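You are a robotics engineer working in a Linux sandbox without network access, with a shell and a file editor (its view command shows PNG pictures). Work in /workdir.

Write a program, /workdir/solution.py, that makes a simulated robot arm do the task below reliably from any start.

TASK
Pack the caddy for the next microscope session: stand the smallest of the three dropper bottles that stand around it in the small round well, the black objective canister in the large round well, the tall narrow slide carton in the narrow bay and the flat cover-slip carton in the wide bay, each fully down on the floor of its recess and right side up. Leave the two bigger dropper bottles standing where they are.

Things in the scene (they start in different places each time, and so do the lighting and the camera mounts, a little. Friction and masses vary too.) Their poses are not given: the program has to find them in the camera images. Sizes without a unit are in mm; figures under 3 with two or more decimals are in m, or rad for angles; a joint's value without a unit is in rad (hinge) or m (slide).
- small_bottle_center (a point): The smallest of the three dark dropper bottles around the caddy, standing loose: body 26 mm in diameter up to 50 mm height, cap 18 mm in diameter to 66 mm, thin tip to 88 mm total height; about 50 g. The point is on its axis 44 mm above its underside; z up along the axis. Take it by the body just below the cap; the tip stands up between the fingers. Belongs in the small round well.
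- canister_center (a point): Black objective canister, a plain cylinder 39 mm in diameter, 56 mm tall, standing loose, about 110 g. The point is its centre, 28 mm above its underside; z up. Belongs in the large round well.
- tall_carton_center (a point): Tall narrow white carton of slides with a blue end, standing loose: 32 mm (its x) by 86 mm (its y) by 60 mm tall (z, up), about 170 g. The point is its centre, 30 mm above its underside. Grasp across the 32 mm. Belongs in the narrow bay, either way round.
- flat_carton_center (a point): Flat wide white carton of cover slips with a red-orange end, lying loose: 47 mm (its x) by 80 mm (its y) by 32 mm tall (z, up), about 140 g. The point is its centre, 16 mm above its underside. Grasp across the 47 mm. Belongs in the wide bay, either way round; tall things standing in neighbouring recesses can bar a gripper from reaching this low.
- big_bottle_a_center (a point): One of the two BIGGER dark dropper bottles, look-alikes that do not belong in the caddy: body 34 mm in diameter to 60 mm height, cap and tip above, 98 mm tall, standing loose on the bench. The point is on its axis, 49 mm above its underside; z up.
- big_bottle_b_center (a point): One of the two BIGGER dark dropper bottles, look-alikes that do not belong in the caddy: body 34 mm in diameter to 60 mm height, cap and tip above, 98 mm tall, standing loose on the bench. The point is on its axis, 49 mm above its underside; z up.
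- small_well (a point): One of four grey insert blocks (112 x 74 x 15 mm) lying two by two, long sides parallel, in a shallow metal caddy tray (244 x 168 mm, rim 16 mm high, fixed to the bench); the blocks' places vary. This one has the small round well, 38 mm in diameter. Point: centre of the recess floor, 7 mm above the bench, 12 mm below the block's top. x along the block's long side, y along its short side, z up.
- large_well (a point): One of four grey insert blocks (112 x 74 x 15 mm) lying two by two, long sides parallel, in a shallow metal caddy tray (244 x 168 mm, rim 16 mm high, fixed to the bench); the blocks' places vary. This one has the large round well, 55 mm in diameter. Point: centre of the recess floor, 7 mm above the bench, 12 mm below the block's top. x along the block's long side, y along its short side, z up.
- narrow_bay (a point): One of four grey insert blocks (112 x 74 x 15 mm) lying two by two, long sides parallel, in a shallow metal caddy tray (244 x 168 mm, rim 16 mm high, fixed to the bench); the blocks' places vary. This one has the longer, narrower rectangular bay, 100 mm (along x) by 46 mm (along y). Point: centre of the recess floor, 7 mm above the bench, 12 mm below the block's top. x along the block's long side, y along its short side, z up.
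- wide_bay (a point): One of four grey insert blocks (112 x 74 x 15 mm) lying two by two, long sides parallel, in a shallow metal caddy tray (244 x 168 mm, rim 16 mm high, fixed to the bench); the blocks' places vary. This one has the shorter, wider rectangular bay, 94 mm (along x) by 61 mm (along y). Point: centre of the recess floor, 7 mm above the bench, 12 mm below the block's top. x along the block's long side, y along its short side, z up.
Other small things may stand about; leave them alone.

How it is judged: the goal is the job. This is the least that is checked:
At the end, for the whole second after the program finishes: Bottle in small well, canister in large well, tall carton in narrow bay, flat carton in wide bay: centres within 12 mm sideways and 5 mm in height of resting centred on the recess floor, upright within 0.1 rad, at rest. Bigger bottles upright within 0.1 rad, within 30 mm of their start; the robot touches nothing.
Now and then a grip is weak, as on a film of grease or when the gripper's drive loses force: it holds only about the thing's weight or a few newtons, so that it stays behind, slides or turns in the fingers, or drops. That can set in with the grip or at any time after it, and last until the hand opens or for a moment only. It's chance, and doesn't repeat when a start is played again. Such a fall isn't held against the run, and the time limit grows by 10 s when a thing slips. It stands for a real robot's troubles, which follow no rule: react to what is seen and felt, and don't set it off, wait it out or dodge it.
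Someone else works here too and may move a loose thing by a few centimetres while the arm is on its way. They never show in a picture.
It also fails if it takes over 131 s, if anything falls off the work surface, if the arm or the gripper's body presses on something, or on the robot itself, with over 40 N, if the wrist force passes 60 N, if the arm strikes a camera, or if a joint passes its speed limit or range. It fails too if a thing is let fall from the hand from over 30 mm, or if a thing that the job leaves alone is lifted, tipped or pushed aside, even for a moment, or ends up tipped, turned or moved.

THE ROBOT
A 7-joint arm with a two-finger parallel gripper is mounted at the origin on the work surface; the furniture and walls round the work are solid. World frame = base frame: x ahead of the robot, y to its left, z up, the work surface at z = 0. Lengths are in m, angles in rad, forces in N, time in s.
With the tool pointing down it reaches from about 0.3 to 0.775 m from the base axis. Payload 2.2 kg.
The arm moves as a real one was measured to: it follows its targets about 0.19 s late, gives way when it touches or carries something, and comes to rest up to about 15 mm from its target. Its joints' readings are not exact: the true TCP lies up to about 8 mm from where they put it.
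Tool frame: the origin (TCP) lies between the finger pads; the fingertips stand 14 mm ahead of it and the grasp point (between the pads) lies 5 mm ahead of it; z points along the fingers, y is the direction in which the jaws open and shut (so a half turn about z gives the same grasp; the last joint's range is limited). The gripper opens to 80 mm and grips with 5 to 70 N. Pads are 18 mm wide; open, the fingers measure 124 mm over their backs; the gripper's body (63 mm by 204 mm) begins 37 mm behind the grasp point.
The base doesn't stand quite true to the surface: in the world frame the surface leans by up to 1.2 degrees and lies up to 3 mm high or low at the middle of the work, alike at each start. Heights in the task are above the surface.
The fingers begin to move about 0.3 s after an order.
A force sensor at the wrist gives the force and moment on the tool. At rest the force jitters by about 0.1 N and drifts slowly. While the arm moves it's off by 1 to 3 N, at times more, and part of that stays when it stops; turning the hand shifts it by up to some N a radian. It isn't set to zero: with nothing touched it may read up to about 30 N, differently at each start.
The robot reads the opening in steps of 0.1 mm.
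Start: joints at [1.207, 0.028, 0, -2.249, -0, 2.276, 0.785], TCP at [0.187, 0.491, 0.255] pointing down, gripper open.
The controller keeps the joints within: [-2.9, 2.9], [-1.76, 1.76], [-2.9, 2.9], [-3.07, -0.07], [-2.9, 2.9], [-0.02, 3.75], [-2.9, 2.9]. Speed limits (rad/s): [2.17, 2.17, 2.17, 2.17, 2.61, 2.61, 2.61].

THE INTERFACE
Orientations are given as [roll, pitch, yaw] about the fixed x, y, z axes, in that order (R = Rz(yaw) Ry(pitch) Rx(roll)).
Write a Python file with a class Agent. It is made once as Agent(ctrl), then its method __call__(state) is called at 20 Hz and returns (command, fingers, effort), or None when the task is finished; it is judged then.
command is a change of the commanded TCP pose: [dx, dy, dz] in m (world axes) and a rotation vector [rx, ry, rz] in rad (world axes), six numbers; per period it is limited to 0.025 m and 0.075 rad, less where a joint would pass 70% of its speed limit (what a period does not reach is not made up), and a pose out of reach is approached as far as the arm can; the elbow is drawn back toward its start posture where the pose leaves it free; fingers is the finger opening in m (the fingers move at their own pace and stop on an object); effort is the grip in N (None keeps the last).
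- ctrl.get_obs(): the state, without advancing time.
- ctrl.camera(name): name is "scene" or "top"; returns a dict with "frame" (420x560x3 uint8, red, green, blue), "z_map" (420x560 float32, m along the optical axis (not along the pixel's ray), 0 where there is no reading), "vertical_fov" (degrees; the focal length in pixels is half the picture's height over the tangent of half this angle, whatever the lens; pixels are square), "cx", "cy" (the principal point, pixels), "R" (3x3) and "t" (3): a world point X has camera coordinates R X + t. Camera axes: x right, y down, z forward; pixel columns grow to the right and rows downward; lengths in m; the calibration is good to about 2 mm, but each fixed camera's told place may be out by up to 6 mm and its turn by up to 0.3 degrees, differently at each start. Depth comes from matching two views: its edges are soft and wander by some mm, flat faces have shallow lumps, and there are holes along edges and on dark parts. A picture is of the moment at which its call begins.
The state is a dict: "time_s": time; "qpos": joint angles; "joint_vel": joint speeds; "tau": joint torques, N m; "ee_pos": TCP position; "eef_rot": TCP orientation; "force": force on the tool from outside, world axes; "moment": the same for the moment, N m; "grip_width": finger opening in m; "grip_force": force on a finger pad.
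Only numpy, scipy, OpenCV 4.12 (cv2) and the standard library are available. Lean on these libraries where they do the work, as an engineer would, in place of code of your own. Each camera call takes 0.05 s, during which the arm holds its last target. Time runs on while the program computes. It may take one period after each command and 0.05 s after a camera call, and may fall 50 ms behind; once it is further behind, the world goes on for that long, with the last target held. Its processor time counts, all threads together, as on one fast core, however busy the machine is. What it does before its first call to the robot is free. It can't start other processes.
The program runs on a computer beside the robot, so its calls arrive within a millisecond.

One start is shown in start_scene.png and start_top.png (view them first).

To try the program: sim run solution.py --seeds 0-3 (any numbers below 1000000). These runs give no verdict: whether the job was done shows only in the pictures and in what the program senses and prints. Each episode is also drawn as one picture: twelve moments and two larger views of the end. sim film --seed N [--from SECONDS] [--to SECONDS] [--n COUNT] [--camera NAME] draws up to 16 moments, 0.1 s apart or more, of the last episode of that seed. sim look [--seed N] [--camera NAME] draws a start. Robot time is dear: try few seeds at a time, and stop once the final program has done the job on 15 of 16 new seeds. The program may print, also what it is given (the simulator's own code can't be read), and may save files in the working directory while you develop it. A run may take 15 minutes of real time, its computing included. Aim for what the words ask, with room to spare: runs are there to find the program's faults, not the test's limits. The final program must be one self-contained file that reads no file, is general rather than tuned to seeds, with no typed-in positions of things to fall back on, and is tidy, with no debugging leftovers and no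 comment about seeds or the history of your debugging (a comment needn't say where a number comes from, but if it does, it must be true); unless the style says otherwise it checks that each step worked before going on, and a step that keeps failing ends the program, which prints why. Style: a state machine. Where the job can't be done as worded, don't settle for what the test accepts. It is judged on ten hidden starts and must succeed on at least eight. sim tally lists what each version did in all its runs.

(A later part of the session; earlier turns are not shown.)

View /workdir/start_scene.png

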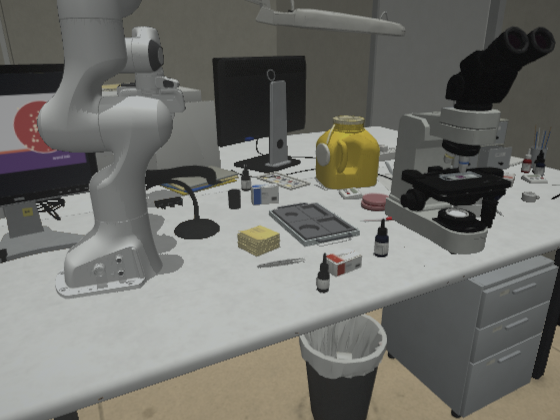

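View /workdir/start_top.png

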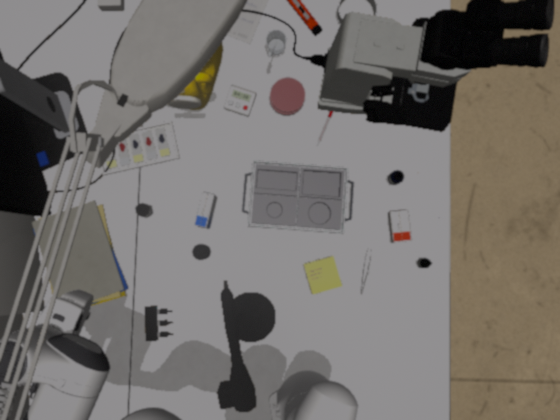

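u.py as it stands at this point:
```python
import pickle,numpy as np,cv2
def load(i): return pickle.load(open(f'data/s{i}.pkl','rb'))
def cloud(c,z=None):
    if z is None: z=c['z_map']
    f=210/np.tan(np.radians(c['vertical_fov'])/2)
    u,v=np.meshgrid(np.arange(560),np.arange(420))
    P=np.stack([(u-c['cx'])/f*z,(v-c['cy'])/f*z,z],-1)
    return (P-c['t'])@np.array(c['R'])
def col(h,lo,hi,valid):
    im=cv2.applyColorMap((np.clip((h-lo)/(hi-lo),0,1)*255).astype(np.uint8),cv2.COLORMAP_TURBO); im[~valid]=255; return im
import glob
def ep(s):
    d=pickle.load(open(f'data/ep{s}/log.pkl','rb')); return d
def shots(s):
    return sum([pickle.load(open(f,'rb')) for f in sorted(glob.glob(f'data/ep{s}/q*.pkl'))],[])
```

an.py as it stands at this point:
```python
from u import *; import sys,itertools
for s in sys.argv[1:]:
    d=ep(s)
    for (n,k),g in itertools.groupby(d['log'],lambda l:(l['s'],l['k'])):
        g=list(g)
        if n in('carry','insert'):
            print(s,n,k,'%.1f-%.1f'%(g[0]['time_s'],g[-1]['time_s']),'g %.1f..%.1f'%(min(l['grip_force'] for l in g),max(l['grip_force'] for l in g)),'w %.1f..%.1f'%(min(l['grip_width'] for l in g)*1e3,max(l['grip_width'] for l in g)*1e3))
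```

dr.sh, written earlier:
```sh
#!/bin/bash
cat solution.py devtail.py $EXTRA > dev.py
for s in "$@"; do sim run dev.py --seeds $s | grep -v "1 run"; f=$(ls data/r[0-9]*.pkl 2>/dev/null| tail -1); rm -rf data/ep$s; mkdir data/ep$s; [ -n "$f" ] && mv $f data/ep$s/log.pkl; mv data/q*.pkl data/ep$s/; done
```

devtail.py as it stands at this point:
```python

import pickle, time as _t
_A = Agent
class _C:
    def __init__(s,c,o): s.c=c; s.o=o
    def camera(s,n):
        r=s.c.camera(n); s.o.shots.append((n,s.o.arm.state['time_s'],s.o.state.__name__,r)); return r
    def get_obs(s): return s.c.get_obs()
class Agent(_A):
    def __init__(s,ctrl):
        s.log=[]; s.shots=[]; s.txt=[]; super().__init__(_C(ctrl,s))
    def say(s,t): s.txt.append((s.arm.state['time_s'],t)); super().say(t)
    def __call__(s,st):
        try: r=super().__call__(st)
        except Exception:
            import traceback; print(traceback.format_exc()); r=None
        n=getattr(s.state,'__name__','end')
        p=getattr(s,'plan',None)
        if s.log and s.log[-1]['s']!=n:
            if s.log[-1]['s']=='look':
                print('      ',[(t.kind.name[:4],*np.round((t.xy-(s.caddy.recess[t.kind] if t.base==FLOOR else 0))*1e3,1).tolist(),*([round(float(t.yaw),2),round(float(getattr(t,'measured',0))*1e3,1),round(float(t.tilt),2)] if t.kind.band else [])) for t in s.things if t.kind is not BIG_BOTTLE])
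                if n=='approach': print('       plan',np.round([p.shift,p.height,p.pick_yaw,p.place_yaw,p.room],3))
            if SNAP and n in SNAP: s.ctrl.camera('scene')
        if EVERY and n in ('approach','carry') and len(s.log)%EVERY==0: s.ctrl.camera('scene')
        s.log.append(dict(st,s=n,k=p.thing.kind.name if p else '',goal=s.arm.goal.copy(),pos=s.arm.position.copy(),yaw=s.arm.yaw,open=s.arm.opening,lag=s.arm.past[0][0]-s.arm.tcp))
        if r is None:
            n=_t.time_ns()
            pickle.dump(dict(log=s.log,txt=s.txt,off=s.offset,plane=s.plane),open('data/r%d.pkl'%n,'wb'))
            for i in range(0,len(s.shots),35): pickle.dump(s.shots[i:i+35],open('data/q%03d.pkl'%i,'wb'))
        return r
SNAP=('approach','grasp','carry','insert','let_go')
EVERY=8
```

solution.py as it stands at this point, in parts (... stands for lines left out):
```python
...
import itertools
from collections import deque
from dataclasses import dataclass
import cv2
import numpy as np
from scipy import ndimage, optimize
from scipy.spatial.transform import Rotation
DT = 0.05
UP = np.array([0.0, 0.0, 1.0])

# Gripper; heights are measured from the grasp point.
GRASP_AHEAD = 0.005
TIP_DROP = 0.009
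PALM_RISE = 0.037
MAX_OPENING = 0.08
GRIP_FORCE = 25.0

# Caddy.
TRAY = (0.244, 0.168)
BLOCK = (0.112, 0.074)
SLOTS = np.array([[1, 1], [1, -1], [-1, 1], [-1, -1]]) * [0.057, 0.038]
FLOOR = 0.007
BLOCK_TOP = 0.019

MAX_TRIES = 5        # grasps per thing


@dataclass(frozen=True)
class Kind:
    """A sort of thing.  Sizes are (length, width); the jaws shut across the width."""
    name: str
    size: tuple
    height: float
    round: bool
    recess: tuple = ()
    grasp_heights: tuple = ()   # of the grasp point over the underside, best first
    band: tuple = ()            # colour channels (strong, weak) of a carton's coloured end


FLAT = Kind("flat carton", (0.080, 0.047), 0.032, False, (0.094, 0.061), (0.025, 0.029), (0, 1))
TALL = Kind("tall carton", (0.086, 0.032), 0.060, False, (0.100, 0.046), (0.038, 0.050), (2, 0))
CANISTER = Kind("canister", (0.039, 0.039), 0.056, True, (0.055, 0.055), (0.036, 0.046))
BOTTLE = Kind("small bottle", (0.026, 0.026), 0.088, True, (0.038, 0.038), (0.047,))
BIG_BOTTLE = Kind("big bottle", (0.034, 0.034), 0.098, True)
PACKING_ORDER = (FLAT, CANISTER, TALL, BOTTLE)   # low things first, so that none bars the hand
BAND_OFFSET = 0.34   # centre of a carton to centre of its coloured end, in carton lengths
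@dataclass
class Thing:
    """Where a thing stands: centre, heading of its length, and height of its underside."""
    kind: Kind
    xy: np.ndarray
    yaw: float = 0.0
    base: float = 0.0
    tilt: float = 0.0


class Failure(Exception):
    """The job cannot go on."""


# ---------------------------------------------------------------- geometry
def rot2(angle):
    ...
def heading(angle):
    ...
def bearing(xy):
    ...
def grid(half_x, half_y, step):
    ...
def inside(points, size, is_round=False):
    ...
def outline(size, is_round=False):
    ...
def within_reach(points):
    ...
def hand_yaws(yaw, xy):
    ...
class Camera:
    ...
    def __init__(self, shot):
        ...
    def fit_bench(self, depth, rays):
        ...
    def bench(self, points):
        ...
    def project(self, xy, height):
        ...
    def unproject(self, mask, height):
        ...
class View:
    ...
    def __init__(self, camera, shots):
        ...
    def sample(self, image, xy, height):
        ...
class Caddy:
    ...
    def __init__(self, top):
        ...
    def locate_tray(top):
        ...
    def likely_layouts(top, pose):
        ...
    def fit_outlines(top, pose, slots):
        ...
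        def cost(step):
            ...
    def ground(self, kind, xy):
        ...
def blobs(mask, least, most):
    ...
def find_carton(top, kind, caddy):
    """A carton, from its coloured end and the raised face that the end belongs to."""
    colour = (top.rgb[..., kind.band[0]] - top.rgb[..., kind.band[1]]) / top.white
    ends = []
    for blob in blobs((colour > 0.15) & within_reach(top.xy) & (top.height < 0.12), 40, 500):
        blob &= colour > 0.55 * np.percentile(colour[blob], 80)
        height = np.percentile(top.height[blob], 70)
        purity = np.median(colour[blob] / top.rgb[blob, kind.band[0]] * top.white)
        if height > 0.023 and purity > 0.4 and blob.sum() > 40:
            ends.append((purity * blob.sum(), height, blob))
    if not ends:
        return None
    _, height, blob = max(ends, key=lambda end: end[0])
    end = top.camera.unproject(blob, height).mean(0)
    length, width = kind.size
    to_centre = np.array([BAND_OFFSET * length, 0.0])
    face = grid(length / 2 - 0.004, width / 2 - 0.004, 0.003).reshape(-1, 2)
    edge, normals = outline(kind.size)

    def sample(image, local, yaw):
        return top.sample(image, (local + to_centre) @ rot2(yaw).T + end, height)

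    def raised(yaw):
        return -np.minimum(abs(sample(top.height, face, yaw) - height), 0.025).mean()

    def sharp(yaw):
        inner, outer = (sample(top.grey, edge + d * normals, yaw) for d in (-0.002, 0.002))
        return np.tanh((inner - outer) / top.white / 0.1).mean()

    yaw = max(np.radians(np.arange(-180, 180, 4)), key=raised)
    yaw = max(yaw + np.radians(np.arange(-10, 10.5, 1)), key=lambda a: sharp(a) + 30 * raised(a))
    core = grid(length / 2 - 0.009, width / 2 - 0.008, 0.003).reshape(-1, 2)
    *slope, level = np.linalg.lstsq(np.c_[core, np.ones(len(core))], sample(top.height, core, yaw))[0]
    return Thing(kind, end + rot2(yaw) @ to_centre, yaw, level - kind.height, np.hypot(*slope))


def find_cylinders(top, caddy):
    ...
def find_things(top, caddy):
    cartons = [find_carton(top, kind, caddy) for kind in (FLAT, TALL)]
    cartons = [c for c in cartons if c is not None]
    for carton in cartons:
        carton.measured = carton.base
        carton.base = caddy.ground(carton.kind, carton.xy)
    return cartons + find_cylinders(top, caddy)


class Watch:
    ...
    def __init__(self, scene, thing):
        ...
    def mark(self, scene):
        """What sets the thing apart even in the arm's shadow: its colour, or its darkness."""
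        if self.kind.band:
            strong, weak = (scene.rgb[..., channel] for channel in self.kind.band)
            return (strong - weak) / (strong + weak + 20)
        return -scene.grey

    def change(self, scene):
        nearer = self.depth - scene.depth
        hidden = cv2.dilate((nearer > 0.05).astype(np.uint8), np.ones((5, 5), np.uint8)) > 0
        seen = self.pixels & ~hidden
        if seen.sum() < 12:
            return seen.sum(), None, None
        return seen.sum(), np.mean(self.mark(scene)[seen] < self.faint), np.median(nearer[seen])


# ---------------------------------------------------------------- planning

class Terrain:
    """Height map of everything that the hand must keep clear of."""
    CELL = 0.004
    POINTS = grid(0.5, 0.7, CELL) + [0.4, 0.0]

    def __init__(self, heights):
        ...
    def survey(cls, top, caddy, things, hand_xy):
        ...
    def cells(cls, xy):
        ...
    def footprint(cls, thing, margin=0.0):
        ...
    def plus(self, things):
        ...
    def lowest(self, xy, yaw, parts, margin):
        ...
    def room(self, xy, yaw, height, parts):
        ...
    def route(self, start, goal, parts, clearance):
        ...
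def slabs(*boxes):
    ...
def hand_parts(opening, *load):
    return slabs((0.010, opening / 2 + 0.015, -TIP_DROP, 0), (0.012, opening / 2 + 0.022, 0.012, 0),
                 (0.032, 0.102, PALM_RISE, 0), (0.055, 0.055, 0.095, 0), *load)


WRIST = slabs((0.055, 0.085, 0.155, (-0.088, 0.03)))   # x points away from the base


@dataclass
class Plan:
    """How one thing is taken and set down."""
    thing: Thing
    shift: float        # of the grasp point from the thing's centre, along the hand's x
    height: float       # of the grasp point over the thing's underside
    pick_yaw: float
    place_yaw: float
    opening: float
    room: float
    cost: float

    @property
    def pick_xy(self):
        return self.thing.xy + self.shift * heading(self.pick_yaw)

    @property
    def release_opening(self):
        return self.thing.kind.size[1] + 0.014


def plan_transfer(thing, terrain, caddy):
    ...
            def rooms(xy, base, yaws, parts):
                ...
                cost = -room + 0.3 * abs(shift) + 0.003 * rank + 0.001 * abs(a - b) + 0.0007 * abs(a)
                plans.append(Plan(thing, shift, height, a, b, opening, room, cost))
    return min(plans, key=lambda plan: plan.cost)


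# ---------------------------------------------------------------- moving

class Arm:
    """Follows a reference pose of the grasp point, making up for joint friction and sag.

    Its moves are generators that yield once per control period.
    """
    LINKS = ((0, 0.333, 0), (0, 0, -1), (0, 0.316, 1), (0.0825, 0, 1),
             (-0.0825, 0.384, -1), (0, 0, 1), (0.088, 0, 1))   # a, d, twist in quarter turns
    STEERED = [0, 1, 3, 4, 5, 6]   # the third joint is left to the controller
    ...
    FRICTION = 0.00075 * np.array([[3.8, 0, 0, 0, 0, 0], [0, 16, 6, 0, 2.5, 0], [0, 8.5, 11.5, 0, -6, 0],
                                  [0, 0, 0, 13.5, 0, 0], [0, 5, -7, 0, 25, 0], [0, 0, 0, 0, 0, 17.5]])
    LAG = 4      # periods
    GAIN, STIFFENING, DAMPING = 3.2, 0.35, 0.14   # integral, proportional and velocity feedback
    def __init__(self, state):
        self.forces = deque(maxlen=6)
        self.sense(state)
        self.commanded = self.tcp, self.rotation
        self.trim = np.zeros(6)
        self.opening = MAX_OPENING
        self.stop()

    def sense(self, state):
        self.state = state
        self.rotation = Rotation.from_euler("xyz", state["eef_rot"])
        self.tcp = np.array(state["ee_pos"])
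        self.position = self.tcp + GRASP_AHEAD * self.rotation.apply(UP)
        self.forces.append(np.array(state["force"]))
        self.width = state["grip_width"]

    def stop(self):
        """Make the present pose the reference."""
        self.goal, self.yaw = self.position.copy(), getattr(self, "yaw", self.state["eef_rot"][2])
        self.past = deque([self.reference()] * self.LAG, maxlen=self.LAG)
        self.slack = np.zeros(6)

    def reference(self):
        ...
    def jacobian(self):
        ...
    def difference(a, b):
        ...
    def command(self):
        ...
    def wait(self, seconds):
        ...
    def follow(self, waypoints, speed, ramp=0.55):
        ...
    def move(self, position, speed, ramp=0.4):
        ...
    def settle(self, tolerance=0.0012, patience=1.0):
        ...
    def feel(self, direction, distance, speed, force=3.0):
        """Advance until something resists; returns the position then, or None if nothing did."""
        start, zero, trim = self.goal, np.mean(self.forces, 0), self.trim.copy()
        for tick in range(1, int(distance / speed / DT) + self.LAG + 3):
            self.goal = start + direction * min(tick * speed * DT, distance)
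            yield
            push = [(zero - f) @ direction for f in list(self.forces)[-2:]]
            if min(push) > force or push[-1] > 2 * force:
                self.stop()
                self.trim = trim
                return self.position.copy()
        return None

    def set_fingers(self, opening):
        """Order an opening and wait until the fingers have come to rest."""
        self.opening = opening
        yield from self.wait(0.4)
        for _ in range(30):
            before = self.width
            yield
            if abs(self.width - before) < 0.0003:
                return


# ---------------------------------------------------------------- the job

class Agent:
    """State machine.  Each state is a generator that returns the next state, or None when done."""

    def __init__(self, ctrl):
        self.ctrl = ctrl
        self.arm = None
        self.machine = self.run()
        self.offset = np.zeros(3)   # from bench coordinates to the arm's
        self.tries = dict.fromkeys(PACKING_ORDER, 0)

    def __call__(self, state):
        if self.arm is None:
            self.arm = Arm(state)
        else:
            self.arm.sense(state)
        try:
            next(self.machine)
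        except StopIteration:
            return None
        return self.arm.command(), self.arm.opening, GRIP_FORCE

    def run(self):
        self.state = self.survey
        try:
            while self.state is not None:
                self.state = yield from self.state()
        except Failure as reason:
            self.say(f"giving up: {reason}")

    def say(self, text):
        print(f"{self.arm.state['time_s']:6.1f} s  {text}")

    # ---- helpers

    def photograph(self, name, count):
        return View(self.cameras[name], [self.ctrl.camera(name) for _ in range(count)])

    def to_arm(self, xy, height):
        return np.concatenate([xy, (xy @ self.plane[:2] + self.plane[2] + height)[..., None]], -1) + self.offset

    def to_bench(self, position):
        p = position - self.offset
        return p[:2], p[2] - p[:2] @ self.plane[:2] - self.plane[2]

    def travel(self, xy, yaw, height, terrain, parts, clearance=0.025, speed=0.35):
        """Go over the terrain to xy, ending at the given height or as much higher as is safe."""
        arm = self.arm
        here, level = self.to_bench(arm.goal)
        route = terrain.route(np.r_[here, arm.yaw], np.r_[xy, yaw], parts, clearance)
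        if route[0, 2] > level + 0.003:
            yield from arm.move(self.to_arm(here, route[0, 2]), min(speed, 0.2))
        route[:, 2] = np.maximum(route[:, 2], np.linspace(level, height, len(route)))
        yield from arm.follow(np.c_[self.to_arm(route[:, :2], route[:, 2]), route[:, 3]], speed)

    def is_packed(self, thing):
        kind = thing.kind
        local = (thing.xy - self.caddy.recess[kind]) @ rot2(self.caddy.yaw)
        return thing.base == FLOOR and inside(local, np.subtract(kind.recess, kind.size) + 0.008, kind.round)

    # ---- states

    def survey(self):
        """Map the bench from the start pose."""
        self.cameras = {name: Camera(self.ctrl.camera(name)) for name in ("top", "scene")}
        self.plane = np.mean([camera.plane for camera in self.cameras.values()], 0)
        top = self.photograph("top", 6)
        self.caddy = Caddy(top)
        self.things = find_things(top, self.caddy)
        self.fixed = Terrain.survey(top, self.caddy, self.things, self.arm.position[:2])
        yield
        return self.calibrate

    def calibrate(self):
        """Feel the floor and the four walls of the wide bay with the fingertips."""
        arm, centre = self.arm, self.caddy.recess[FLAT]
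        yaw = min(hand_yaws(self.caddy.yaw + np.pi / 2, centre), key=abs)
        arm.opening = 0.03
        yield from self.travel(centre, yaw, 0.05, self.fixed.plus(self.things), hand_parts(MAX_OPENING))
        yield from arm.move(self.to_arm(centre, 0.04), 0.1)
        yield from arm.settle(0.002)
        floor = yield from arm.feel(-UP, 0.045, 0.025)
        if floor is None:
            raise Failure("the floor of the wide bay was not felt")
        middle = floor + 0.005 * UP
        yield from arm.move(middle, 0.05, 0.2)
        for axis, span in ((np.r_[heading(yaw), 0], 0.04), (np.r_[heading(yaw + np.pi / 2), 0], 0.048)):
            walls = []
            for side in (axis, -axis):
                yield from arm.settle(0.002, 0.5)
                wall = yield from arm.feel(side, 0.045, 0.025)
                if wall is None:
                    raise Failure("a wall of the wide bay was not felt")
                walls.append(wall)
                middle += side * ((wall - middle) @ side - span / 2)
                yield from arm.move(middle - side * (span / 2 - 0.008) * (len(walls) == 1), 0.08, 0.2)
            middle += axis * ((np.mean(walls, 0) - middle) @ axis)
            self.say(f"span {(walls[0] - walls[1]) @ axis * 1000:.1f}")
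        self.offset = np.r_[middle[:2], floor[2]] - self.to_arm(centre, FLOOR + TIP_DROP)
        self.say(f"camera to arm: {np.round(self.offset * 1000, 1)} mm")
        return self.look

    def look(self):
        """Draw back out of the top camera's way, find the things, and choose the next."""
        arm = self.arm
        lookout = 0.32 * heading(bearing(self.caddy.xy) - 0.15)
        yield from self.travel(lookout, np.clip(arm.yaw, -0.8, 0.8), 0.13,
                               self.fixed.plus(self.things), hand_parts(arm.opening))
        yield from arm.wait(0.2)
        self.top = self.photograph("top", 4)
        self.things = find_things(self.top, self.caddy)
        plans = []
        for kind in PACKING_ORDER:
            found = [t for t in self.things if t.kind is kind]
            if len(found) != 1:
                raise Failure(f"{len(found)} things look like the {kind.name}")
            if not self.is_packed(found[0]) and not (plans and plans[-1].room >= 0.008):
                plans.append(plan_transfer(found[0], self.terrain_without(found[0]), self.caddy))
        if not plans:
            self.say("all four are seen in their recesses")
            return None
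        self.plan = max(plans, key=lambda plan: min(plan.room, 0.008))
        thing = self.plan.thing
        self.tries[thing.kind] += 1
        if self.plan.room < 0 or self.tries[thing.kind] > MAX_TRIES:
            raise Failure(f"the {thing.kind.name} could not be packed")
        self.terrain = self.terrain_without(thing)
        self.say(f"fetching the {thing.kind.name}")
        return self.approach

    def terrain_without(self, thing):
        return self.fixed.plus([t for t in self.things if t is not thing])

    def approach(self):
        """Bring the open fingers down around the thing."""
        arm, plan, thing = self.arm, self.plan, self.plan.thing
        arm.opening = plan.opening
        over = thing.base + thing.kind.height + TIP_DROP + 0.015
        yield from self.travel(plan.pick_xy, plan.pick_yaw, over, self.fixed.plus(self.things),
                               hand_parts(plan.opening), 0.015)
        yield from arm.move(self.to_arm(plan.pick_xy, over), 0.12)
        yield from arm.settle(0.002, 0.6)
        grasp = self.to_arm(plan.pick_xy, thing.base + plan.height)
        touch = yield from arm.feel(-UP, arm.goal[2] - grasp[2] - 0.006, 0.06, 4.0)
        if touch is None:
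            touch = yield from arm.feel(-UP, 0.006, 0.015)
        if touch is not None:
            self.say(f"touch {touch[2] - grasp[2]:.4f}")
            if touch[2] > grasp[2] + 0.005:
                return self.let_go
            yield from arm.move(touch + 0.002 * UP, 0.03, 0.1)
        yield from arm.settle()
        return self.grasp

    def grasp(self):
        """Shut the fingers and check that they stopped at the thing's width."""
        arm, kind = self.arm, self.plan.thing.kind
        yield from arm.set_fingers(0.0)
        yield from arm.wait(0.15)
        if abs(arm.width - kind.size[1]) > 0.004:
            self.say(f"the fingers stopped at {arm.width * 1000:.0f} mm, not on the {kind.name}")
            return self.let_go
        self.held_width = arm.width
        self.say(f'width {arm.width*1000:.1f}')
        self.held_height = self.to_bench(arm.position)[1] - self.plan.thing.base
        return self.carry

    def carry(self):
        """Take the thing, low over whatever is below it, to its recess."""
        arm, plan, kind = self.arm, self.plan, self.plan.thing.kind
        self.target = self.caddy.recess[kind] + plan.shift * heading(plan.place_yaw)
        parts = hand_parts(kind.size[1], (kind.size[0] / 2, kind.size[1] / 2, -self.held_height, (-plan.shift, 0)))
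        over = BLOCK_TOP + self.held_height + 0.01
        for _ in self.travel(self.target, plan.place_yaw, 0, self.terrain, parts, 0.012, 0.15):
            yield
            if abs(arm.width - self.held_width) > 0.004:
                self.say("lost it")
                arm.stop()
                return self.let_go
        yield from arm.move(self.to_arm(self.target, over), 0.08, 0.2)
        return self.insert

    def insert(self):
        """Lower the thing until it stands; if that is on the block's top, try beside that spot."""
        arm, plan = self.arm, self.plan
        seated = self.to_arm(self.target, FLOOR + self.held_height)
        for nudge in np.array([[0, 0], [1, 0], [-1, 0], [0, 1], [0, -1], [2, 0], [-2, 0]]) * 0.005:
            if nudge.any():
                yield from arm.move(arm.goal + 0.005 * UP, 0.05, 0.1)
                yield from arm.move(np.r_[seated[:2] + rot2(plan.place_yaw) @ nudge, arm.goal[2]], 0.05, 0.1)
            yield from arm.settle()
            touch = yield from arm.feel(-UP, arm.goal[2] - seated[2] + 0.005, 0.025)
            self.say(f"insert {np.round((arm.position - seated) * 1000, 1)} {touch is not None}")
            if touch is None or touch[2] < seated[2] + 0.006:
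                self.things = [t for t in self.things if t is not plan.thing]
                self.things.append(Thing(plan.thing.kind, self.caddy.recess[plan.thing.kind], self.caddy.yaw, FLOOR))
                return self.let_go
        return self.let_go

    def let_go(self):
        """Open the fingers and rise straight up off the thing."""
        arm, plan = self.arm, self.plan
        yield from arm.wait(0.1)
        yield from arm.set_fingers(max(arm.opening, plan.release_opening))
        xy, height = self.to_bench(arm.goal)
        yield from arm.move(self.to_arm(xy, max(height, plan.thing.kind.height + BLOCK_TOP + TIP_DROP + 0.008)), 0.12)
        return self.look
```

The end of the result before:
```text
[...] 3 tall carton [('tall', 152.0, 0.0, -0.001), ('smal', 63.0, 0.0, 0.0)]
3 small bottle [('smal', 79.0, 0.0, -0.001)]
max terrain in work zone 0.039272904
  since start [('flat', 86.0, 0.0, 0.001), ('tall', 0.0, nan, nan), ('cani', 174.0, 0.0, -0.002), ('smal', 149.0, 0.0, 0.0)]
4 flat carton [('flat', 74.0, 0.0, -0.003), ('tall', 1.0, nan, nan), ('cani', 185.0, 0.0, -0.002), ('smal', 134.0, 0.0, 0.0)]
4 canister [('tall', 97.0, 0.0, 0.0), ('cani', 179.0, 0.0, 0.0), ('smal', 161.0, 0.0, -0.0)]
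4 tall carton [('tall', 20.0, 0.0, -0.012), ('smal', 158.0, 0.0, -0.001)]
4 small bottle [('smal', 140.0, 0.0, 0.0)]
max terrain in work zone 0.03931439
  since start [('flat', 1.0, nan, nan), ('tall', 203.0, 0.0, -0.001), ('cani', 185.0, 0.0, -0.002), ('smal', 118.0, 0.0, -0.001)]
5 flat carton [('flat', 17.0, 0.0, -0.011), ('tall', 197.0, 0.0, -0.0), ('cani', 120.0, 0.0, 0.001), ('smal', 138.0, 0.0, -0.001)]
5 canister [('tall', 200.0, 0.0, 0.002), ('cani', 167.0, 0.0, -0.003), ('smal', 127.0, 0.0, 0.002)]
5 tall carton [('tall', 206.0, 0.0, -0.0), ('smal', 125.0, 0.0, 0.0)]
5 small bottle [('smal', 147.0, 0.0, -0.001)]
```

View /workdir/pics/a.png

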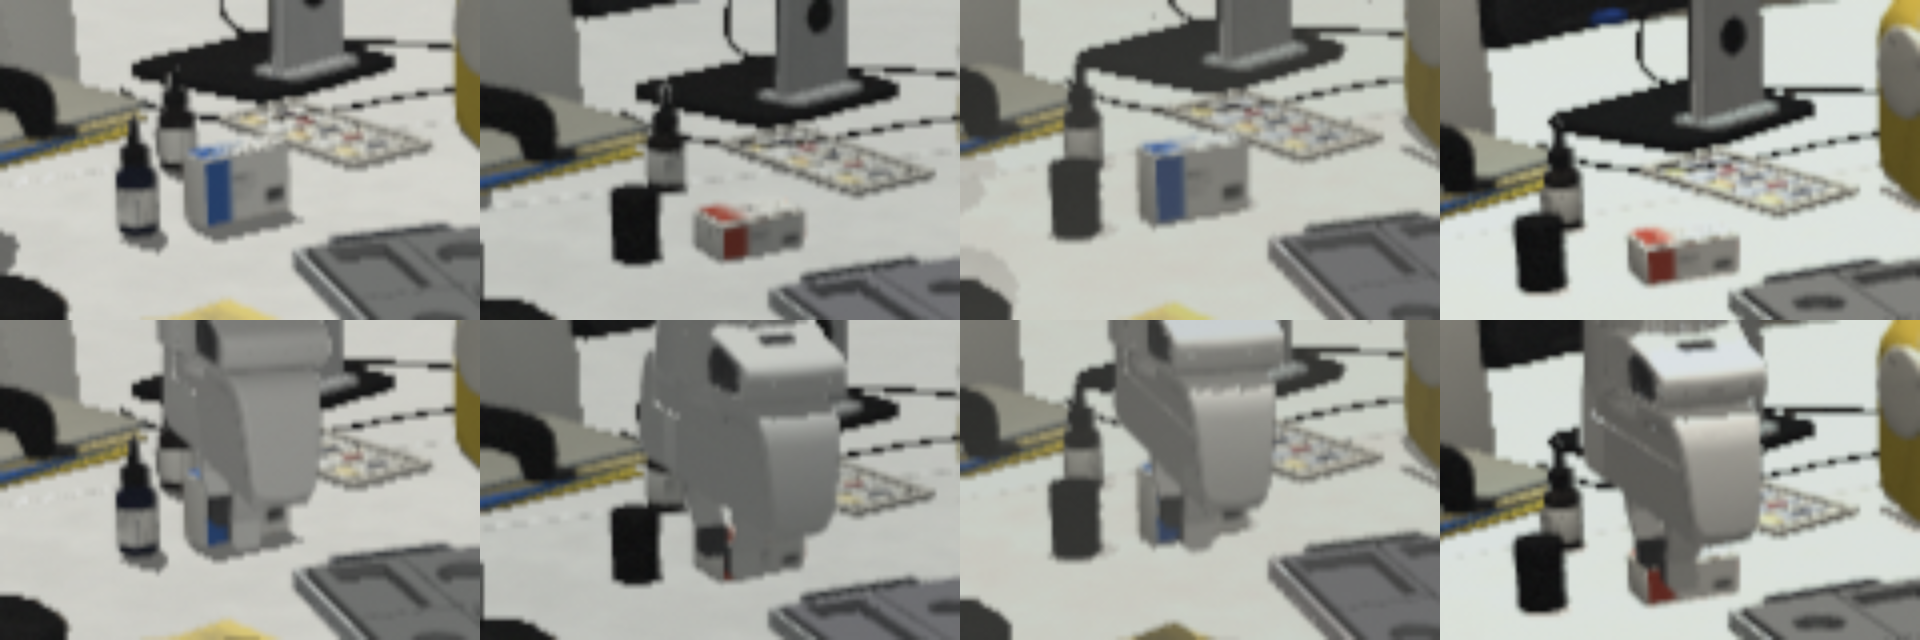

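```bash
cd /workdir; python3 - <<'E'
s=open('/workdir/solution.py').read()
def rep(a,b):
    global s
    assert a in s,a
    s=s.replace(a,b)
a=s.index("    def change(self, scene):"); b=s.index("# ---------------------------------------------------------------- planning")
s=s[:a]+'''    def has_left(self, scene):
        """True or False, or None if too little of the thing is in sight."""
        nearer = self.depth - scene.depth
        hidden = cv2.dilate((nearer > 0.05).astype(np.uint8), np.ones((5, 5), np.uint8)) > 0
        seen = self.pixels & ~hidden
        if seen.sum() < 25:
            return None
        return bool(np.mean(self.mark(scene)[seen] < self.faint) > 0.08 or abs(np.median(nearer[seen])) > 0.012)


'''+s[b:]
rep("(0.025, 0.029)","(0.025, 0.031)")
rep("    tilt: float = 0.0\n","")
rep('''    core = grid(length / 2 - 0.009, width / 2 - 0.008, 0.003).reshape(-1, 2)
    *slope, level = np.linalg.lstsq(np.c_[core, np.ones(len(core))], sample(top.height, core, yaw))[0]
    return Thing(kind, end + rot2(yaw) @ to_centre, yaw, level - kind.height, np.hypot(*slope))
''','''    xy = end + rot2(yaw) @ to_centre
    ground = caddy.ground(kind, xy)
    base = np.median(sample(top.height, grid(length / 2 - 0.012, 0.005, 0.003), yaw)) - kind.height
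    if not -0.015 < base - ground < 0.022:
        return None   # not standing as it should
    return Thing(kind, xy, yaw, base if base > ground + 0.007 else ground)
''')
rep('''    cartons = [c for c in cartons if c is not None]
    for carton in cartons:
        carton.measured = carton.base
        carton.base = caddy.ground(carton.kind, carton.xy)
    return cartons + find_cylinders(top, caddy)''','''    return [c for c in cartons if c is not None] + find_cylinders(top, caddy)''')
rep('''        self.forces = deque(maxlen=6)
''','''        self.forces = deque(maxlen=8)
        self.yaw = state["eef_rot"][2]
''')
rep('''self.goal, self.yaw = self.position.copy(), getattr(self, "yaw", self.state["eef_rot"][2])''','''self.goal = self.position.copy()
        self.yaw += self.difference((self.tcp, self.rotation), self.reference())[5]''')
rep('''        self.width = state["grip_width"]
''','''        self.width, self.grip = state["grip_width"], state["grip_force"]
''')
rep("start, zero, trim = self.goal, np.mean(self.forces, 0), self.trim.copy()","start, zero, trim = self.goal, np.mean(list(self.forces)[-4:], 0), self.trim.copy()")
rep('''        """Order an opening and wait until the fingers have come to rest."""
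        self.opening = opening
        yield from self.wait(0.4)
        for _ in range(30):
            before = self.width
            yield
            if abs(self.width - before) < 0.0003:
                return
''','''        """Order an opening and wait for the fingers to rest; returns the width at their first touch."""
        self.opening, touched = opening, 0.0
        for tick in range(40):
            before = self.width
            yield
            if self.grip > 0.02:
                touched = max(touched, self.width)
            if tick * DT > 0.4 and abs(self.width - before) < 0.0003:
                break
        return touched

    def bumped(self):
        """Whether the wrist force has jumped by more than motion alone explains."""
        forces = np.array(self.forces)
        return len(forces) > 4 and np.linalg.norm(forces[-2:].mean(0) - forces[:3].mean(0)) > 10.0
''')
s=s[:s.index("class Agent:")]+'''class Agent:
    """State machine.  Each state is a generator that returns the next state, or None when done.

    survey -> calibrate -> look -> approach -> grasp -> lift -> carry -> insert -> let_go -> look ...
    A thing that was moved leads back to look; a slip leads there through set_down and let_go.
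    """

    def __init__(self, ctrl):
        self.ctrl = ctrl
        self.arm = None
        self.machine = self.run()
        self.offset = np.zeros(3)   # from bench coordinates to the arm's
        self.tries = dict.fromkeys(PACKING_ORDER, 0)
        self.doubted = set()        # kinds that were let go without being felt to reach the floor

    def __call__(self, state):
        if self.arm is None:
            self.arm = Arm(state)
        else:
            self.arm.sense(state)
        try:
            next(self.machine)
        except StopIteration:
            return None
        return self.arm.command(), self.arm.opening, GRIP_FORCE

    def run(self):
        self.state = self.survey
        try:
            while self.state is not None:
                self.state = yield from self.state()
        except Failure as reason:
            self.say(f"giving up: {reason}")

    # ---- helpers

    def say(self, text):
        print(f"{self.arm.state['time_s']:6.1f} s  {text}")

    def photograph(self, name, count):
        return View(self.cameras[name], [self.ctrl.camera(name) for _ in range(count)])

    def to_arm(self, xy, height):
        """Bench coordinates to the arm's readings."""
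        z = xy @ self.plane[:2] + self.plane[2] + height
        return np.concatenate([xy + reading_error(xy), z[..., None]], -1) + self.offset

    def to_bench(self, position):
        p = position - self.offset
        xy = p[:2] - reading_error(p[:2])
        return xy, p[2] - xy @ self.plane[:2] - self.plane[2]

    def terrain(self, without=None):
        return self.fixed.plus([t for t in self.things if t is not without])

    def glide(self, xy, yaw, height, terrain, parts, clearance, speed):
        """Go over the terrain to xy, ending at the given height or as much higher as is safe."""
        arm = self.arm
        here, level = self.to_bench(arm.goal)
        route = terrain.route(np.r_[here, arm.yaw], np.r_[xy, yaw], parts, clearance)
        if route[:, 2].max() > CEILING:
            raise Failure("there is no clear way for the hand")
        if route[0, 2] > level + 0.003:
            yield from arm.move(self.to_arm(here, route[0, 2]), min(speed, 0.2))
        route[:, 2] = np.maximum(route[:, 2], np.linspace(level, height, len(route)))
        yield from arm.follow(np.c_[self.to_arm(route[:, :2], route[:, 2]), route[:, 3]], speed)

    def travel(self, xy, yaw, height, clearance=0.025):
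        """Move the empty hand; after a bump, rise and try once more."""
        arm = self.arm
        for _ in range(2):
            parts = hand_parts(max(arm.opening, arm.width))
            for _ in self.glide(xy, yaw, height, self.terrain(), parts, clearance, 0.35):
                yield
                if arm.bumped():
                    break
            else:
                return
            self.say("the hand bumped into something")
            arm.stop()
            yield from arm.move(arm.goal + 0.04 * UP, 0.1)
            clearance += 0.04
        raise Failure("the hand's way is blocked")

    def is_packed(self, thing):
        kind = thing.kind
        local = (thing.xy - self.caddy.recess[kind]) @ rot2(self.caddy.yaw)
        aligned = kind.round or abs(np.sin(thing.yaw - self.caddy.yaw)) < 0.25
        centred = inside(local, np.subtract(kind.recess, kind.size) + 0.008, kind.round)
        return thing.base == FLOOR and aligned and centred and kind not in self.doubted

    def over_caddy(self):
        local = (self.to_bench(self.arm.position)[0] - self.caddy.xy) @ rot2(self.caddy.yaw)
        return inside(local, np.add(TRAY, [0.05, 0.012]) + self.plan.thing.kind.size[0])

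    # ---- states

    def survey(self):
        """Map the bench from the start pose."""
        self.cameras = {name: Camera(self.ctrl.camera(name)) for name in ("top", "scene")}
        self.plane = np.mean([camera.plane for camera in self.cameras.values()], 0)
        top = self.photograph("top", 6)
        self.caddy = Caddy(top)
        self.things = find_things(top, self.caddy)
        self.fixed = Terrain.survey(top, self.caddy, self.things, self.arm.position[:2])
        yield
        return self.calibrate

    def calibrate(self):
        """Feel the floor and the four walls of the wide bay with the fingertips."""
        arm, centre = self.arm, self.caddy.recess[FLAT]
        yaw = min(hand_yaws(self.caddy.yaw + np.pi / 2, centre), key=abs)
        arm.opening = 0.03
        play = np.array(FLAT.recess[::-1]) - [FINGER[0], arm.opening + 2 * FINGER[1]]
        yield from self.travel(centre, yaw, 0.05)
        middle = self.to_arm(centre, 0.04)
        for _ in range(2):
            yield from arm.move(middle, 0.1)
            yield from arm.settle(0.002)
            floor = yield from arm.feel(-UP, 0.045, 0.025)
            if floor is None:
                continue
            yield from arm.move(floor + 0.005 * UP, 0.05, 0.2)
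            for angle, span in zip((yaw, yaw + np.pi / 2), play):
                if not (yield from self.centre_between_walls(np.r_[heading(angle), 0], span)):
                    break
            else:
                self.offset = np.r_[arm.goal[:2], floor[2]] - self.to_arm(centre, FLOOR + TIP_DROP)
                self.say(f"camera to arm: {np.round(self.offset * 1000, 1)} mm")
                return self.look
            yield from arm.move(np.r_[arm.goal[:2], middle[2]], 0.1)
        raise Failure("the wide bay does not feel as it should")

    def centre_between_walls(self, axis, span):
        """Touch both walls along an axis and stop midway; False if they are not a span apart."""
        arm, start, walls = self.arm, self.arm.goal, []
        for side, retreat in ((axis, span - 0.008), (-axis, span / 2)):
            yield from arm.settle(0.002, 0.5)
            wall = yield from arm.feel(side, 0.04, 0.025)
            if wall is None:
                return False
            walls.append((wall - start) @ axis)
            middle = start + axis * np.mean(walls)
            yield from arm.move(middle if len(walls) == 2 else middle - side * retreat, 0.08, 0.2)
        return abs(walls[0] - walls[1] - span) < 0.005

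    def look(self):
        """Draw back out of both cameras' way and find every thing."""
        arm, known, found = self.arm, self.things, {}
        for aside in (-0.15, -0.8, 0.3):
            lookout = 0.32 * heading(bearing(self.caddy.xy) + aside)
            yield from self.travel(lookout, np.clip(arm.yaw, -0.8, 0.8), 0.19)
            yield from arm.wait(0.15)
            seen = find_things(self.photograph("top", 4), self.caddy)
            for kind in PACKING_ORDER:
                alike = [t for t in seen if t.kind is kind]
                last = next((t.xy for t in known if t.kind is kind), self.caddy.xy)
                if alike and kind not in found:
                    found[kind] = min(alike, key=lambda t: np.linalg.norm(t.xy - last))
            others = [t for t in seen if t.kind is BIG_BOTTLE]
            others += [t for t in known if t.kind is BIG_BOTTLE
                       and all(np.linalg.norm(t.xy - o.xy) > 0.06 for o in others)]
            self.things = [found[kind] for kind in PACKING_ORDER if kind in found] + others
            if len(found) == len(PACKING_ORDER):
                return self.choose
        missing = " and the ".join(kind.name for kind in PACKING_ORDER if kind not in found)
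        raise Failure(f"cannot see the {missing} standing upright")

    def choose(self):
        """Plan for the first unpacked thing that the hand has room for."""
        waiting = [t for t in self.things if t.kind in PACKING_ORDER and not self.is_packed(t)]
        if not waiting:
            self.say("all four are seen in their recesses")
            return None
        scene = self.photograph("scene", 2)
        plans = []
        for thing in waiting:
            plans.append(plan_transfer(thing, self.terrain(without=thing), self.caddy))
            if plans[-1].room >= 0.008:
                break
        self.plan = max(plans, key=lambda plan: plan.room)
        kind = self.plan.thing.kind
        self.tries[kind] += 1
        if self.plan.room < 0:
            raise Failure(f"there is no room for the hand to pack the {kind.name}")
        if self.tries[kind] > MAX_TRIES:
            raise Failure(f"the {kind.name} is not packed after {MAX_TRIES} tries")
        near = [t for t in self.things if np.linalg.norm(t.xy - self.plan.thing.xy) < 0.15]
        self.watches = [Watch(scene, t) for t in near if not (t.kind in PACKING_ORDER and self.is_packed(t))]
        self.say(f"fetching the {kind.name}")
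        yield
        return self.approach

    def approach(self):
        """Bring the open fingers down around the thing, if it and its neighbours are still in place."""
        arm, plan, thing = self.arm, self.plan, self.plan.thing
        arm.opening = plan.opening
        over = thing.base + thing.kind.height + TIP_DROP + 0.018
        yield from self.travel(plan.pick_xy, plan.pick_yaw, over, 0.018)
        yield from arm.settle(0.003, 0.5)
        scene = self.photograph("scene", 2)
        moved = [watch.kind.name for watch in self.watches if watch.has_left(scene)]
        if moved:
            self.say(f"the {moved[0]} has been moved")
            return self.look
        grasp = self.to_arm(plan.pick_xy, thing.base + plan.height)
        touch = yield from arm.feel(-UP, arm.goal[2] - grasp[2] - 0.005, 0.06, 4.0)
        if touch is None:
            touch = yield from arm.feel(-UP, 0.005, 0.015)
        if touch is not None:
            if touch[2] > grasp[2] + 0.006:
                self.say(f"the hand touched something on its way down to the {thing.kind.name}")
                return self.let_go
            yield from arm.move(np.r_[grasp[:2], touch[2] + 0.002], 0.03, 0.1)
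        yield from arm.settle()
        return self.grasp

    def grasp(self):
        """Shut the fingers and check that they stopped at the thing's width."""
        arm, kind = self.arm, self.plan.thing.kind
        touched = yield from arm.set_fingers(0.0)
        if kind.round and touched > arm.width + 0.006:
            # One finger came first and has tilted the thing: let it stand straight, and shut again.
            yield from arm.set_fingers(arm.width + 0.012)
            yield from arm.set_fingers(0.0)
        if not -0.006 < arm.width - kind.size[1] < 0.003:
            self.say(f"the fingers stopped at {arm.width * 1000:.0f} mm, which is not the {kind.name}'s width")
            return self.let_go
        self.held_width = arm.width
        self.held_height = self.to_bench(arm.position)[1] - self.plan.thing.base
        self.doubted.add(kind)
        self.slid = False
        return self.lift

    def lift(self):
        """Raise the thing a little and see that it came along."""
        arm, thing = self.arm, self.plan.thing
        watch = Watch(self.photograph("scene", 1), thing)
        yield from arm.move(arm.goal + 0.013 * UP, 0.08, 0.2)
        yield from arm.wait(0.25)
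        stayed = thing.base == 0 and watch.has_left(self.photograph("scene", 1)) is False
        if stayed or abs(arm.width - self.held_width) > 0.0015:
            self.say(f"the {thing.kind.name} did not come up with the hand")
            return self.set_down
        return self.carry

    def carry(self):
        """Take the thing to its recess, low over whatever is below it, minding the grip."""
        arm, plan, kind = self.arm, self.plan, self.plan.thing.kind
        self.target = self.caddy.recess[kind] + plan.shift * heading(plan.place_yaw)
        load = (kind.size[0] / 2, kind.size[1] / 2, -self.held_height, (-plan.shift, 0))
        for _ in self.glide(self.target, plan.place_yaw, 0, self.terrain(without=plan.thing),
                            hand_parts(kind.size[1], load), 0.012, 0.15):
            yield
            weak = arm.grip < GRIP_FORCE / 2 and not self.over_caddy()
            if weak or arm.bumped() or abs(arm.width - self.held_width) > 0.0015:
                arm.stop()
                return self.regain
        return self.insert

    def regain(self):
        """After a slip, go on only if the thing is still held and the caddy's edges lie below it."""
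        arm = self.arm
        self.say(f"the {self.plan.thing.kind.name} slipped or caught on something")
        yield from arm.wait(0.3)
        if arm.width < 0.002 or self.slid or not self.over_caddy():
            return self.set_down
        self.slid, self.held_width = True, arm.width
        self.held_height += 0.014
        return self.carry

    def insert(self):
        """Lower the thing until it stands; if that is on the block's top, try beside that spot."""
        arm, plan = self.arm, self.plan
        seat = self.to_arm(self.target, FLOOR + self.held_height)
        over = seat + (BLOCK_TOP - FLOOR + 0.012) * UP
        nudges = np.array([[0, 0], [1, 0], [-1, 0], [0, 1], [0, -1], [0, 0]]) * 0.005
        for nudge in nudges:
            yield from arm.move(np.r_[arm.goal[:2], over[2]], 0.08, 0.2)
            if nudge.any() or np.linalg.norm(arm.goal - over) > 0.001:
                yield from arm.move(over + np.r_[rot2(plan.place_yaw) @ nudge, 0], 0.05, 0.1)
            yield from arm.settle(0.0015)
            touch = yield from arm.feel(-UP, over[2] - seat[2] + (0.018 if self.slid else 0.007), 0.025)
            short = (arm.position - seat)[2]
            if touch is None or not 0.007 < short < 0.017 or self.slid:
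                break
            self.say(f"the {plan.thing.kind.name} stopped {short * 1000:.0f} mm above the floor")
            over[2] = touch[2] + 0.005
        if touch is not None and abs(short) <= 0.007 and not self.slid and arm.width > self.held_width - 0.0015:
            self.doubted.discard(plan.thing.kind)
        return self.let_go

    def set_down(self):
        """Lower whatever is still between the fingers onto what is below it."""
        arm = self.arm
        yield from arm.settle(0.003, 0.4)
        if arm.width > 0.002:
            height = self.to_bench(arm.goal)[1]
            yield from arm.feel(-UP, max(height - self.plan.height, 0) + 0.002, 0.03)
        return self.let_go

    def let_go(self):
        """Open the fingers and rise straight up off the thing."""
        arm, plan, kind = self.arm, self.plan, self.plan.thing.kind
        xy, height = self.to_bench(arm.position)
        if arm.width > 0.002:
            yield from arm.set_fingers(max(arm.opening, arm.width + 0.014))
        yield from arm.move(self.to_arm(xy, max(height, kind.height + BLOCK_TOP + TIP_DROP + 0.008)), 0.12)
        self.things = [t for t in self.things if t is not plan.thing] + [Thing(kind, xy, arm.yaw, FLOOR)]
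        return self.look
'''
rep('''    @property
    def release_opening(self):
        return self.thing.kind.size[1] + 0.014

''','')
s=s.replace("self.shift * heading(self.pick_yaw)\n\n","self.shift * heading(self.pick_yaw)\n\n")
rep("MAX_OPENING = 0.08\n","FINGER = (0.018, 0.014)   # width and thickness near the tip\nMAX_OPENING = 0.08\n")
rep("MAX_TRIES = 5        # grasps per thing\n","CEILING = 0.27   # the grasp point stays below this, since the map leaves out what hangs overhead\nMAX_TRIES = 5    # per thing\n")
rep('''class Arm:
''','''def reading_error(xy):
    """The repeatable part of how far the arm's readings lie from the true place."""
    outward = xy / np.linalg.norm(xy, axis=-1, keepdims=True)
    return 0.003 * outward - 0.008 * xy @ rot2(np.pi / 2).T


class Arm:
''')
rep("slabs((0.010, opening / 2 + 0.015,","slabs((FINGER[0] / 2, opening / 2 + FINGER[1],")
rep("        route[:, 2] = np.maximum(route[:, 2], np.linspace(level, height, len(route)))","        route[:, 2] = np.maximum(route[:, 2], np.linspace(level, height, len(route)))")
open('/workdir/solution.py','w').write(s)

s=open('/workdir/devtail.py').read()
s=s.replace("if s.log[-1]['s']=='look':","if s.log[-1]['s'] in ('look','choose') and n in ('approach','end'):").replace(",*([round(float(t.yaw),2),round(float(getattr(t,'measured',0))*1e3,1),round(float(t.tilt),2)] if t.kind.band else [])",",round(float(t.yaw),2),round(float(t.base)*1e3)").replace("if s.log and s.log[-1]['s']!=n:","if s.log and (s.log[-1]['s']!=n or r is None):")
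s=s.replace("SNAP=('approach','grasp','carry','insert','let_go')","SNAP=()").replace("EVERY=8","EVERY=0")
s=s.replace("if s.log[-1]['s'] in ('look','choose') and n in ('approach','end'):","if n=='approach' or r is None:")
s=s.replace("            if SNAP and","            if n=='let_go' and s.log[-1]['s']=='insert': print('       seat',np.round((s.arm.position-s.to_arm(s.target,FLOOR+s.held_height))*1e3,1))\n            if SNAP and")
s=s.replace("pos=s.arm.position.copy()","pos=s.arm.position.copy(),b=np.r_[s.to_bench(s.arm.position)] if hasattr(s,'plane') else 0")
open('/workdir/devtail.py','w').write(s)
E
cat > an.py <<'E'
from u import *; import sys,itertools
for s in sys.argv[1:]:
    d=ep(s); L=d['log']; F=np.array([l['force'] for l in L])
    j=max((np.linalg.norm(F[i-1:i+1].mean(0)-F[i-7:i-4].mean(0)),L[i]['s'],L[i]['time_s']) for i in range(8,len(L)) if L[i]['s'] in('look','carry','approach'))
    print(s,'max jump',j)
    for i in range(1,len(L)-5):
        if L[i]['s']=='grasp' and L[i]['grip_force']>0 and L[i-1]['grip_force']==0:
            n=next((k for k in range(i,i+8) if L[k]['grip_force']>5),i); ay=np.array([-np.sin(L[i]['yaw']),np.cos(L[i]['yaw']),0])
            print('   ',L[i]['k'],np.round(L[i]['pos'][:2],2),'first %.1f final %.1f'%(L[i]['grip_width']*1e3,L[n+1]['grip_width']*1e3),np.round((F[i:n]-F[i-5:i].mean(0))@ay,2))
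E
./dr.sh 4 6 7 8;  python3 an.py 4 6 7 8
```

```text
seed 4: ran (86.83 s, 0.82 s of it while the program computed)
  peaks (forces smoothed over 0.04 s; joint_speed as a share of its limit): {'wrist_N': 11.55, 'joint_speed': 0.69}
  printed:
      14.4 s  camera to arm: [ 5.8 -1.1  0.7] mm
      16.6 s  fetching the flat carton
           [('flat', 434.2, -208.0, 0.09, 0), ('cani', 354.7, 271.7, 0.0, 0), ('tall', 455.9, 270.9, 0.02, 0), ('smal', 334.0, -268.2, 0.0, 0)]
           plan [0.    0.025 0.087 1.439 0.016]
           seat [ 0.1 -0.3 -0.2]
      29.9 s  fetching the canister
           [('flat', 0.6, 0.8, 1.41, 7), ('cani', 354.8, 271.7, 0.0, 0), ('tall', 455.8, 271.7, 0.05, 0), ('smal', 334.0, -268.2, 0.0, 0)]
           plan [0.    0.036 0.    0.    0.016]
      36.1 s  the canister did not come up with the hand
      40.9 s  fetching the canister
           [('flat', 0.6, 0.8, 1.41, 7), ('cani', 354.9, 272.5, 0.0, 0), ('tall', 455.9, 272.4, 0.07, 0), ('smal', 334.0, -268.2, 0.0, 0)]
           plan [0.    0.036 0.    0.    0.016]
           seat [ 0.3 -0.7  1.7]
      55.5 s  fetching the tall carton
           [('flat', 0.6, 0.8, 1.41, 7), ('cani', 0.3, -1.4, 0.0, 7), ('tall', 455.8, 272.3, 0.07, 0), ('smal', 334.0, -268.2, 0.0, 0)]
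           plan [0.    0.05  0.07  1.439 0.016]
           seat [-0.8  0.1  1. ]
      70.1 s  fetching the small bottle
           [('flat', 0.7, 0.8, 1.41, 7), ('cani', 0.3, -1.4, 0.0, 7), ('tall', -0.9, -1.8, 1.43, 7), ('smal', 334.0, -268.2, 0.0, 0)]
           plan [0.    0.047 0.    0.    0.016]
           seat [ 1.3 -0.   0.4]
      85.1 s  all four are seen in their recesses
           [('flat', 0.6, 0.9, 1.41, 7), ('cani', 0.2, -1.4, 0.0, 7), ('tall', -1.1, -1.8, 1.43, 7), ('smal', 1.0, 0.6, 0.0, 7)]
seed 4 drawn, picture: /workdir/pics/film_29_4.png
seed 6: ran (80.42 s, 0.72 s of it while the program computed)
  peaks (forces smoothed over 0.04 s; joint_speed as a share of its limit): {'wrist_N': 9.96, 'joint_speed': 0.71}
  printed:
      14.3 s  camera to arm: [-0.4  2.6 -1. ] mm
      16.5 s  fetching the flat carton
           [('flat', 462.7, 261.2, -0.07, 0), ('cani', 333.1, -281.1, 0.0, 0), ('tall', 444.3, -220.7, 0.21, 0), ('smal', 367.0, 267.5, 0.0, 0)]
           plan [ 0.     0.025 -0.07  -1.603  0.016]
           seat [-0.6  0.4  0.2]
      31.3 s  fetching the canister
           [('flat', 1.2, 0.5, -1.62, 7), ('cani', 333.1, -281.1, 0.0, 0), ('tall', 444.4, -220.8, 0.21, 0), ('smal', 367.0, 267.5, 0.0, 0)]
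           plan [0.    0.036 0.    0.    0.016]
           seat [ 0.3  1.1 -0.3]
      46.4 s  fetching the tall carton
           [('flat', 1.1, 0.5, -1.62, 7), ('cani', 2.3, 1.6, 0.0, 7), ('tall', 444.3, -220.7, 0.21, 0), ('smal', 367.0, 267.5, 0.0, 0)]
           plan [0.    0.05  0.209 1.539 0.016]
           seat [-1.4  0.4 -0.2]
      61.7 s  fetching the small bottle
           [('flat', 1.0, 0.5, -1.62, 7), ('cani', 2.4, 1.8, 0.0, 7), ('tall', -0.9, 0.2, 1.54, 7), ('smal', 367.0, 267.5, 0.0, 0)]
           plan [0.    0.047 0.    0.    0.016]
           seat [-1.   2.7 -0.5]
      78.8 s  all four are seen in their recesses
           [('flat', 1.2, 0.4, -1.62, 7), ('cani', 2.4, 1.7, 0.0, 7), ('tall', -1.0, 0.2, 1.54, 7), ('smal', -0.7, 7.9, 0.0, 7)]
seed 6 drawn, picture: /workdir/pics/film_30_6.png
seed 7: ran (74.58 s, 0.78 s of it while the program computed)
  peaks (forces smoothed over 0.04 s; joint_speed as a share of its limit): {'wrist_N': 12.11, 'joint_speed': 0.68}
  printed:
      14.0 s  camera to arm: [-1.   0.4 -1.2] mm
      16.0 s  fetching the flat carton
           [('flat', 452.2, -223.0, -0.23, 0), ('cani', 368.1, 267.5, 0.0, 0), ('tall', 460.7, 259.6, -0.21, 0), ('smal', 551.5, -212.2, 0.0, 0)]
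           plan [ 0.     0.025 -0.227 -1.651  0.016]
           seat [ 0.   0.7 -0.5]
      29.2 s  fetching the canister
           [('flat', 0.9, 2.0, -1.66, 7), ('cani', 368.2, 267.5, 0.0, 0), ('tall', 460.7, 259.4, -0.21, 0), ('smal', 551.6, -212.4, 0.0, 0)]
           plan [0.    0.036 0.    0.    0.016]
           seat [ 0.8 -0.1  0.7]
      43.4 s  fetching the tall carton
           [('flat', 0.6, 2.0, -1.66, 7), ('cani', 1.4, 1.4, 0.0, 7), ('tall', 460.7, 259.5, -0.21, 0), ('smal', 551.5, -212.2, 0.0, 0)]
           plan [ 0.     0.05  -0.209 -1.651  0.016]
           seat [-0.3  0.   0.2]
      57.3 s  fetching the small bottle
           [('flat', 0.9, 1.9, -1.66, 7), ('cani', 1.5, 1.4, 0.0, 7), ('tall', 0.5, 1.2, -1.62, 7), ('smal', 551.6, -212.4, 0.0, 0)]
           plan [0.    0.047 0.    0.    0.016]
           seat [ 0.1 -0.1 -1.3]
      72.9 s  all four are seen in their recesses
           [('flat', 0.9, 2.0, -1.66, 7), ('cani', 1.5, 1.4, 0.0, 7), ('tall', 0.3, 1.2, -1.62, 7), ('smal', -0.6, -0.3, 0.0, 7)]
seed 7 drawn, picture: /workdir/pics/film_31_7.png
seed 8: ran (77.21 s, 0.76 s of it while the program computed)
  peaks (forces smoothed over 0.04 s; joint_speed as a share of its limit): {'wrist_N': 13.75, 'joint_speed': 0.67}; upsets: ['small_bottle was moved 16 mm at 4.2 s']
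  printed:
      13.3 s  camera to arm: [1.2 2.8 1.2] mm
      15.4 s  fetching the flat carton
           [('flat', 462.2, 258.3, 0.09, 0), ('cani', 336.1, -290.4, 0.0, 0), ('tall', 435.4, -226.3, -0.17, 0), ('smal', 554.1, -202.1, 0.0, 0)]
           plan [0.    0.025 0.087 1.655 0.016]
           seat [-0.5 -0.1 -0.1]
      30.0 s  fetching the canister
           [('flat', 0.1, -2.2, 1.66, 7), ('cani', 336.1, -290.4, 0.0, 0), ('tall', 435.3, -225.9, -0.17, 0), ('smal', 554.2, -202.0, 0.0, 0)]
           plan [0.    0.036 0.    0.    0.016]
           seat [-0.6 -0.3 -0.1]
      45.4 s  fetching the tall carton
           [('flat', 0.1, -2.2, 1.66, 7), ('cani', 2.7, -1.1, 0.0, 7), ('tall', 435.7, -223.0, -0.07, 0), ('smal', 554.0, -202.2, 0.0, 0)]
           plan [ 0.     0.038 -0.07  -1.486  0.016]
           seat [-0.7  0.1  0.1]
      59.9 s  fetching the small bottle
           [('flat', 0.1, -2.2, 1.66, 7), ('cani', 2.7, -1.1, 0.0, 7), ('tall', -0.5, 0.0, -1.52, 7), ('smal', 554.0, -202.2, 0.0, 0)]
           plan [0.    0.047 0.    0.    0.016]
           seat [ 0.6  0.2 -0.4]
      75.3 s  all four are seen in their recesses
           [('flat', 0.1, -2.2, 1.66, 7), ('cani', 2.7, -1.1, 0.0, 7), ('tall', -0.4, 0.2, -1.52, 7), ('smal', 1.0, -3.5, 0.0, 7)]
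seed 8 drawn, picture: /workdir/pics/film_32_8.png
4 max jump (np.float64(5.60452906042379), 'approach', 31.1417)
    flat carton [ 0.44 -0.21] first 46.0 final 46.0 []
    canister [0.36 0.27] first 38.6 final 38.4 []
    canister [0.37 0.27] first 38.6 final 38.4 []
    tall carton [0.47 0.27] first 36.4 final 29.9 [-0.32 -0.41]
    small bottle [ 0.34 -0.27] first 30.3 final 21.6 [-0.17 -0.22]
    small bottle [ 0.34 -0.27] first 22.8 final 21.6 []
6 max jump (np.float64(4.903362863803818), 'approach', 32.7)
    flat carton [0.47 0.26] first 49.3 final 46.1 [-0.58]
    canister [ 0.33 -0.28] first 38.6 final 38.6 []
    tall carton [ 0.44 -0.22] first 31.3 final 29.9 [-0.42]
    small bottle [0.37 0.27] first 30.3 final 22.0 [0.15 0.21]
    small bottle [0.37 0.27] first 27.8 final 22.0 [0.24]
7 max jump (np.float64(4.968445642844867), 'look', 43.0333)
    flat carton [ 0.45 -0.23] first 49.3 final 46.1 [-0.78]
    canister [0.37 0.27] first 38.6 final 38.4 []
    tall carton [0.47 0.26] first 31.3 final 29.9 [0.91]
    small bottle [ 0.55 -0.22] first 35.4 final 22.8 [ 0.01 -0.03  0.11]
    small bottle [ 0.55 -0.22] first 28.6 final 22.8 [-0.23 -0.09]
8 max jump (np.float64(5.61900016784133), 'look', 59.3833)
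    flat carton [0.47 0.26] first 46.0 final 46.0 []
    canister [ 0.34 -0.29] first 38.6 final 38.6 []
    tall carton [ 0.44 -0.22] first 31.3 final 29.9 [-0.62]
    small bottle [ 0.56 -0.2 ] first 30.3 final 22.5 [0.03 0.04]
```

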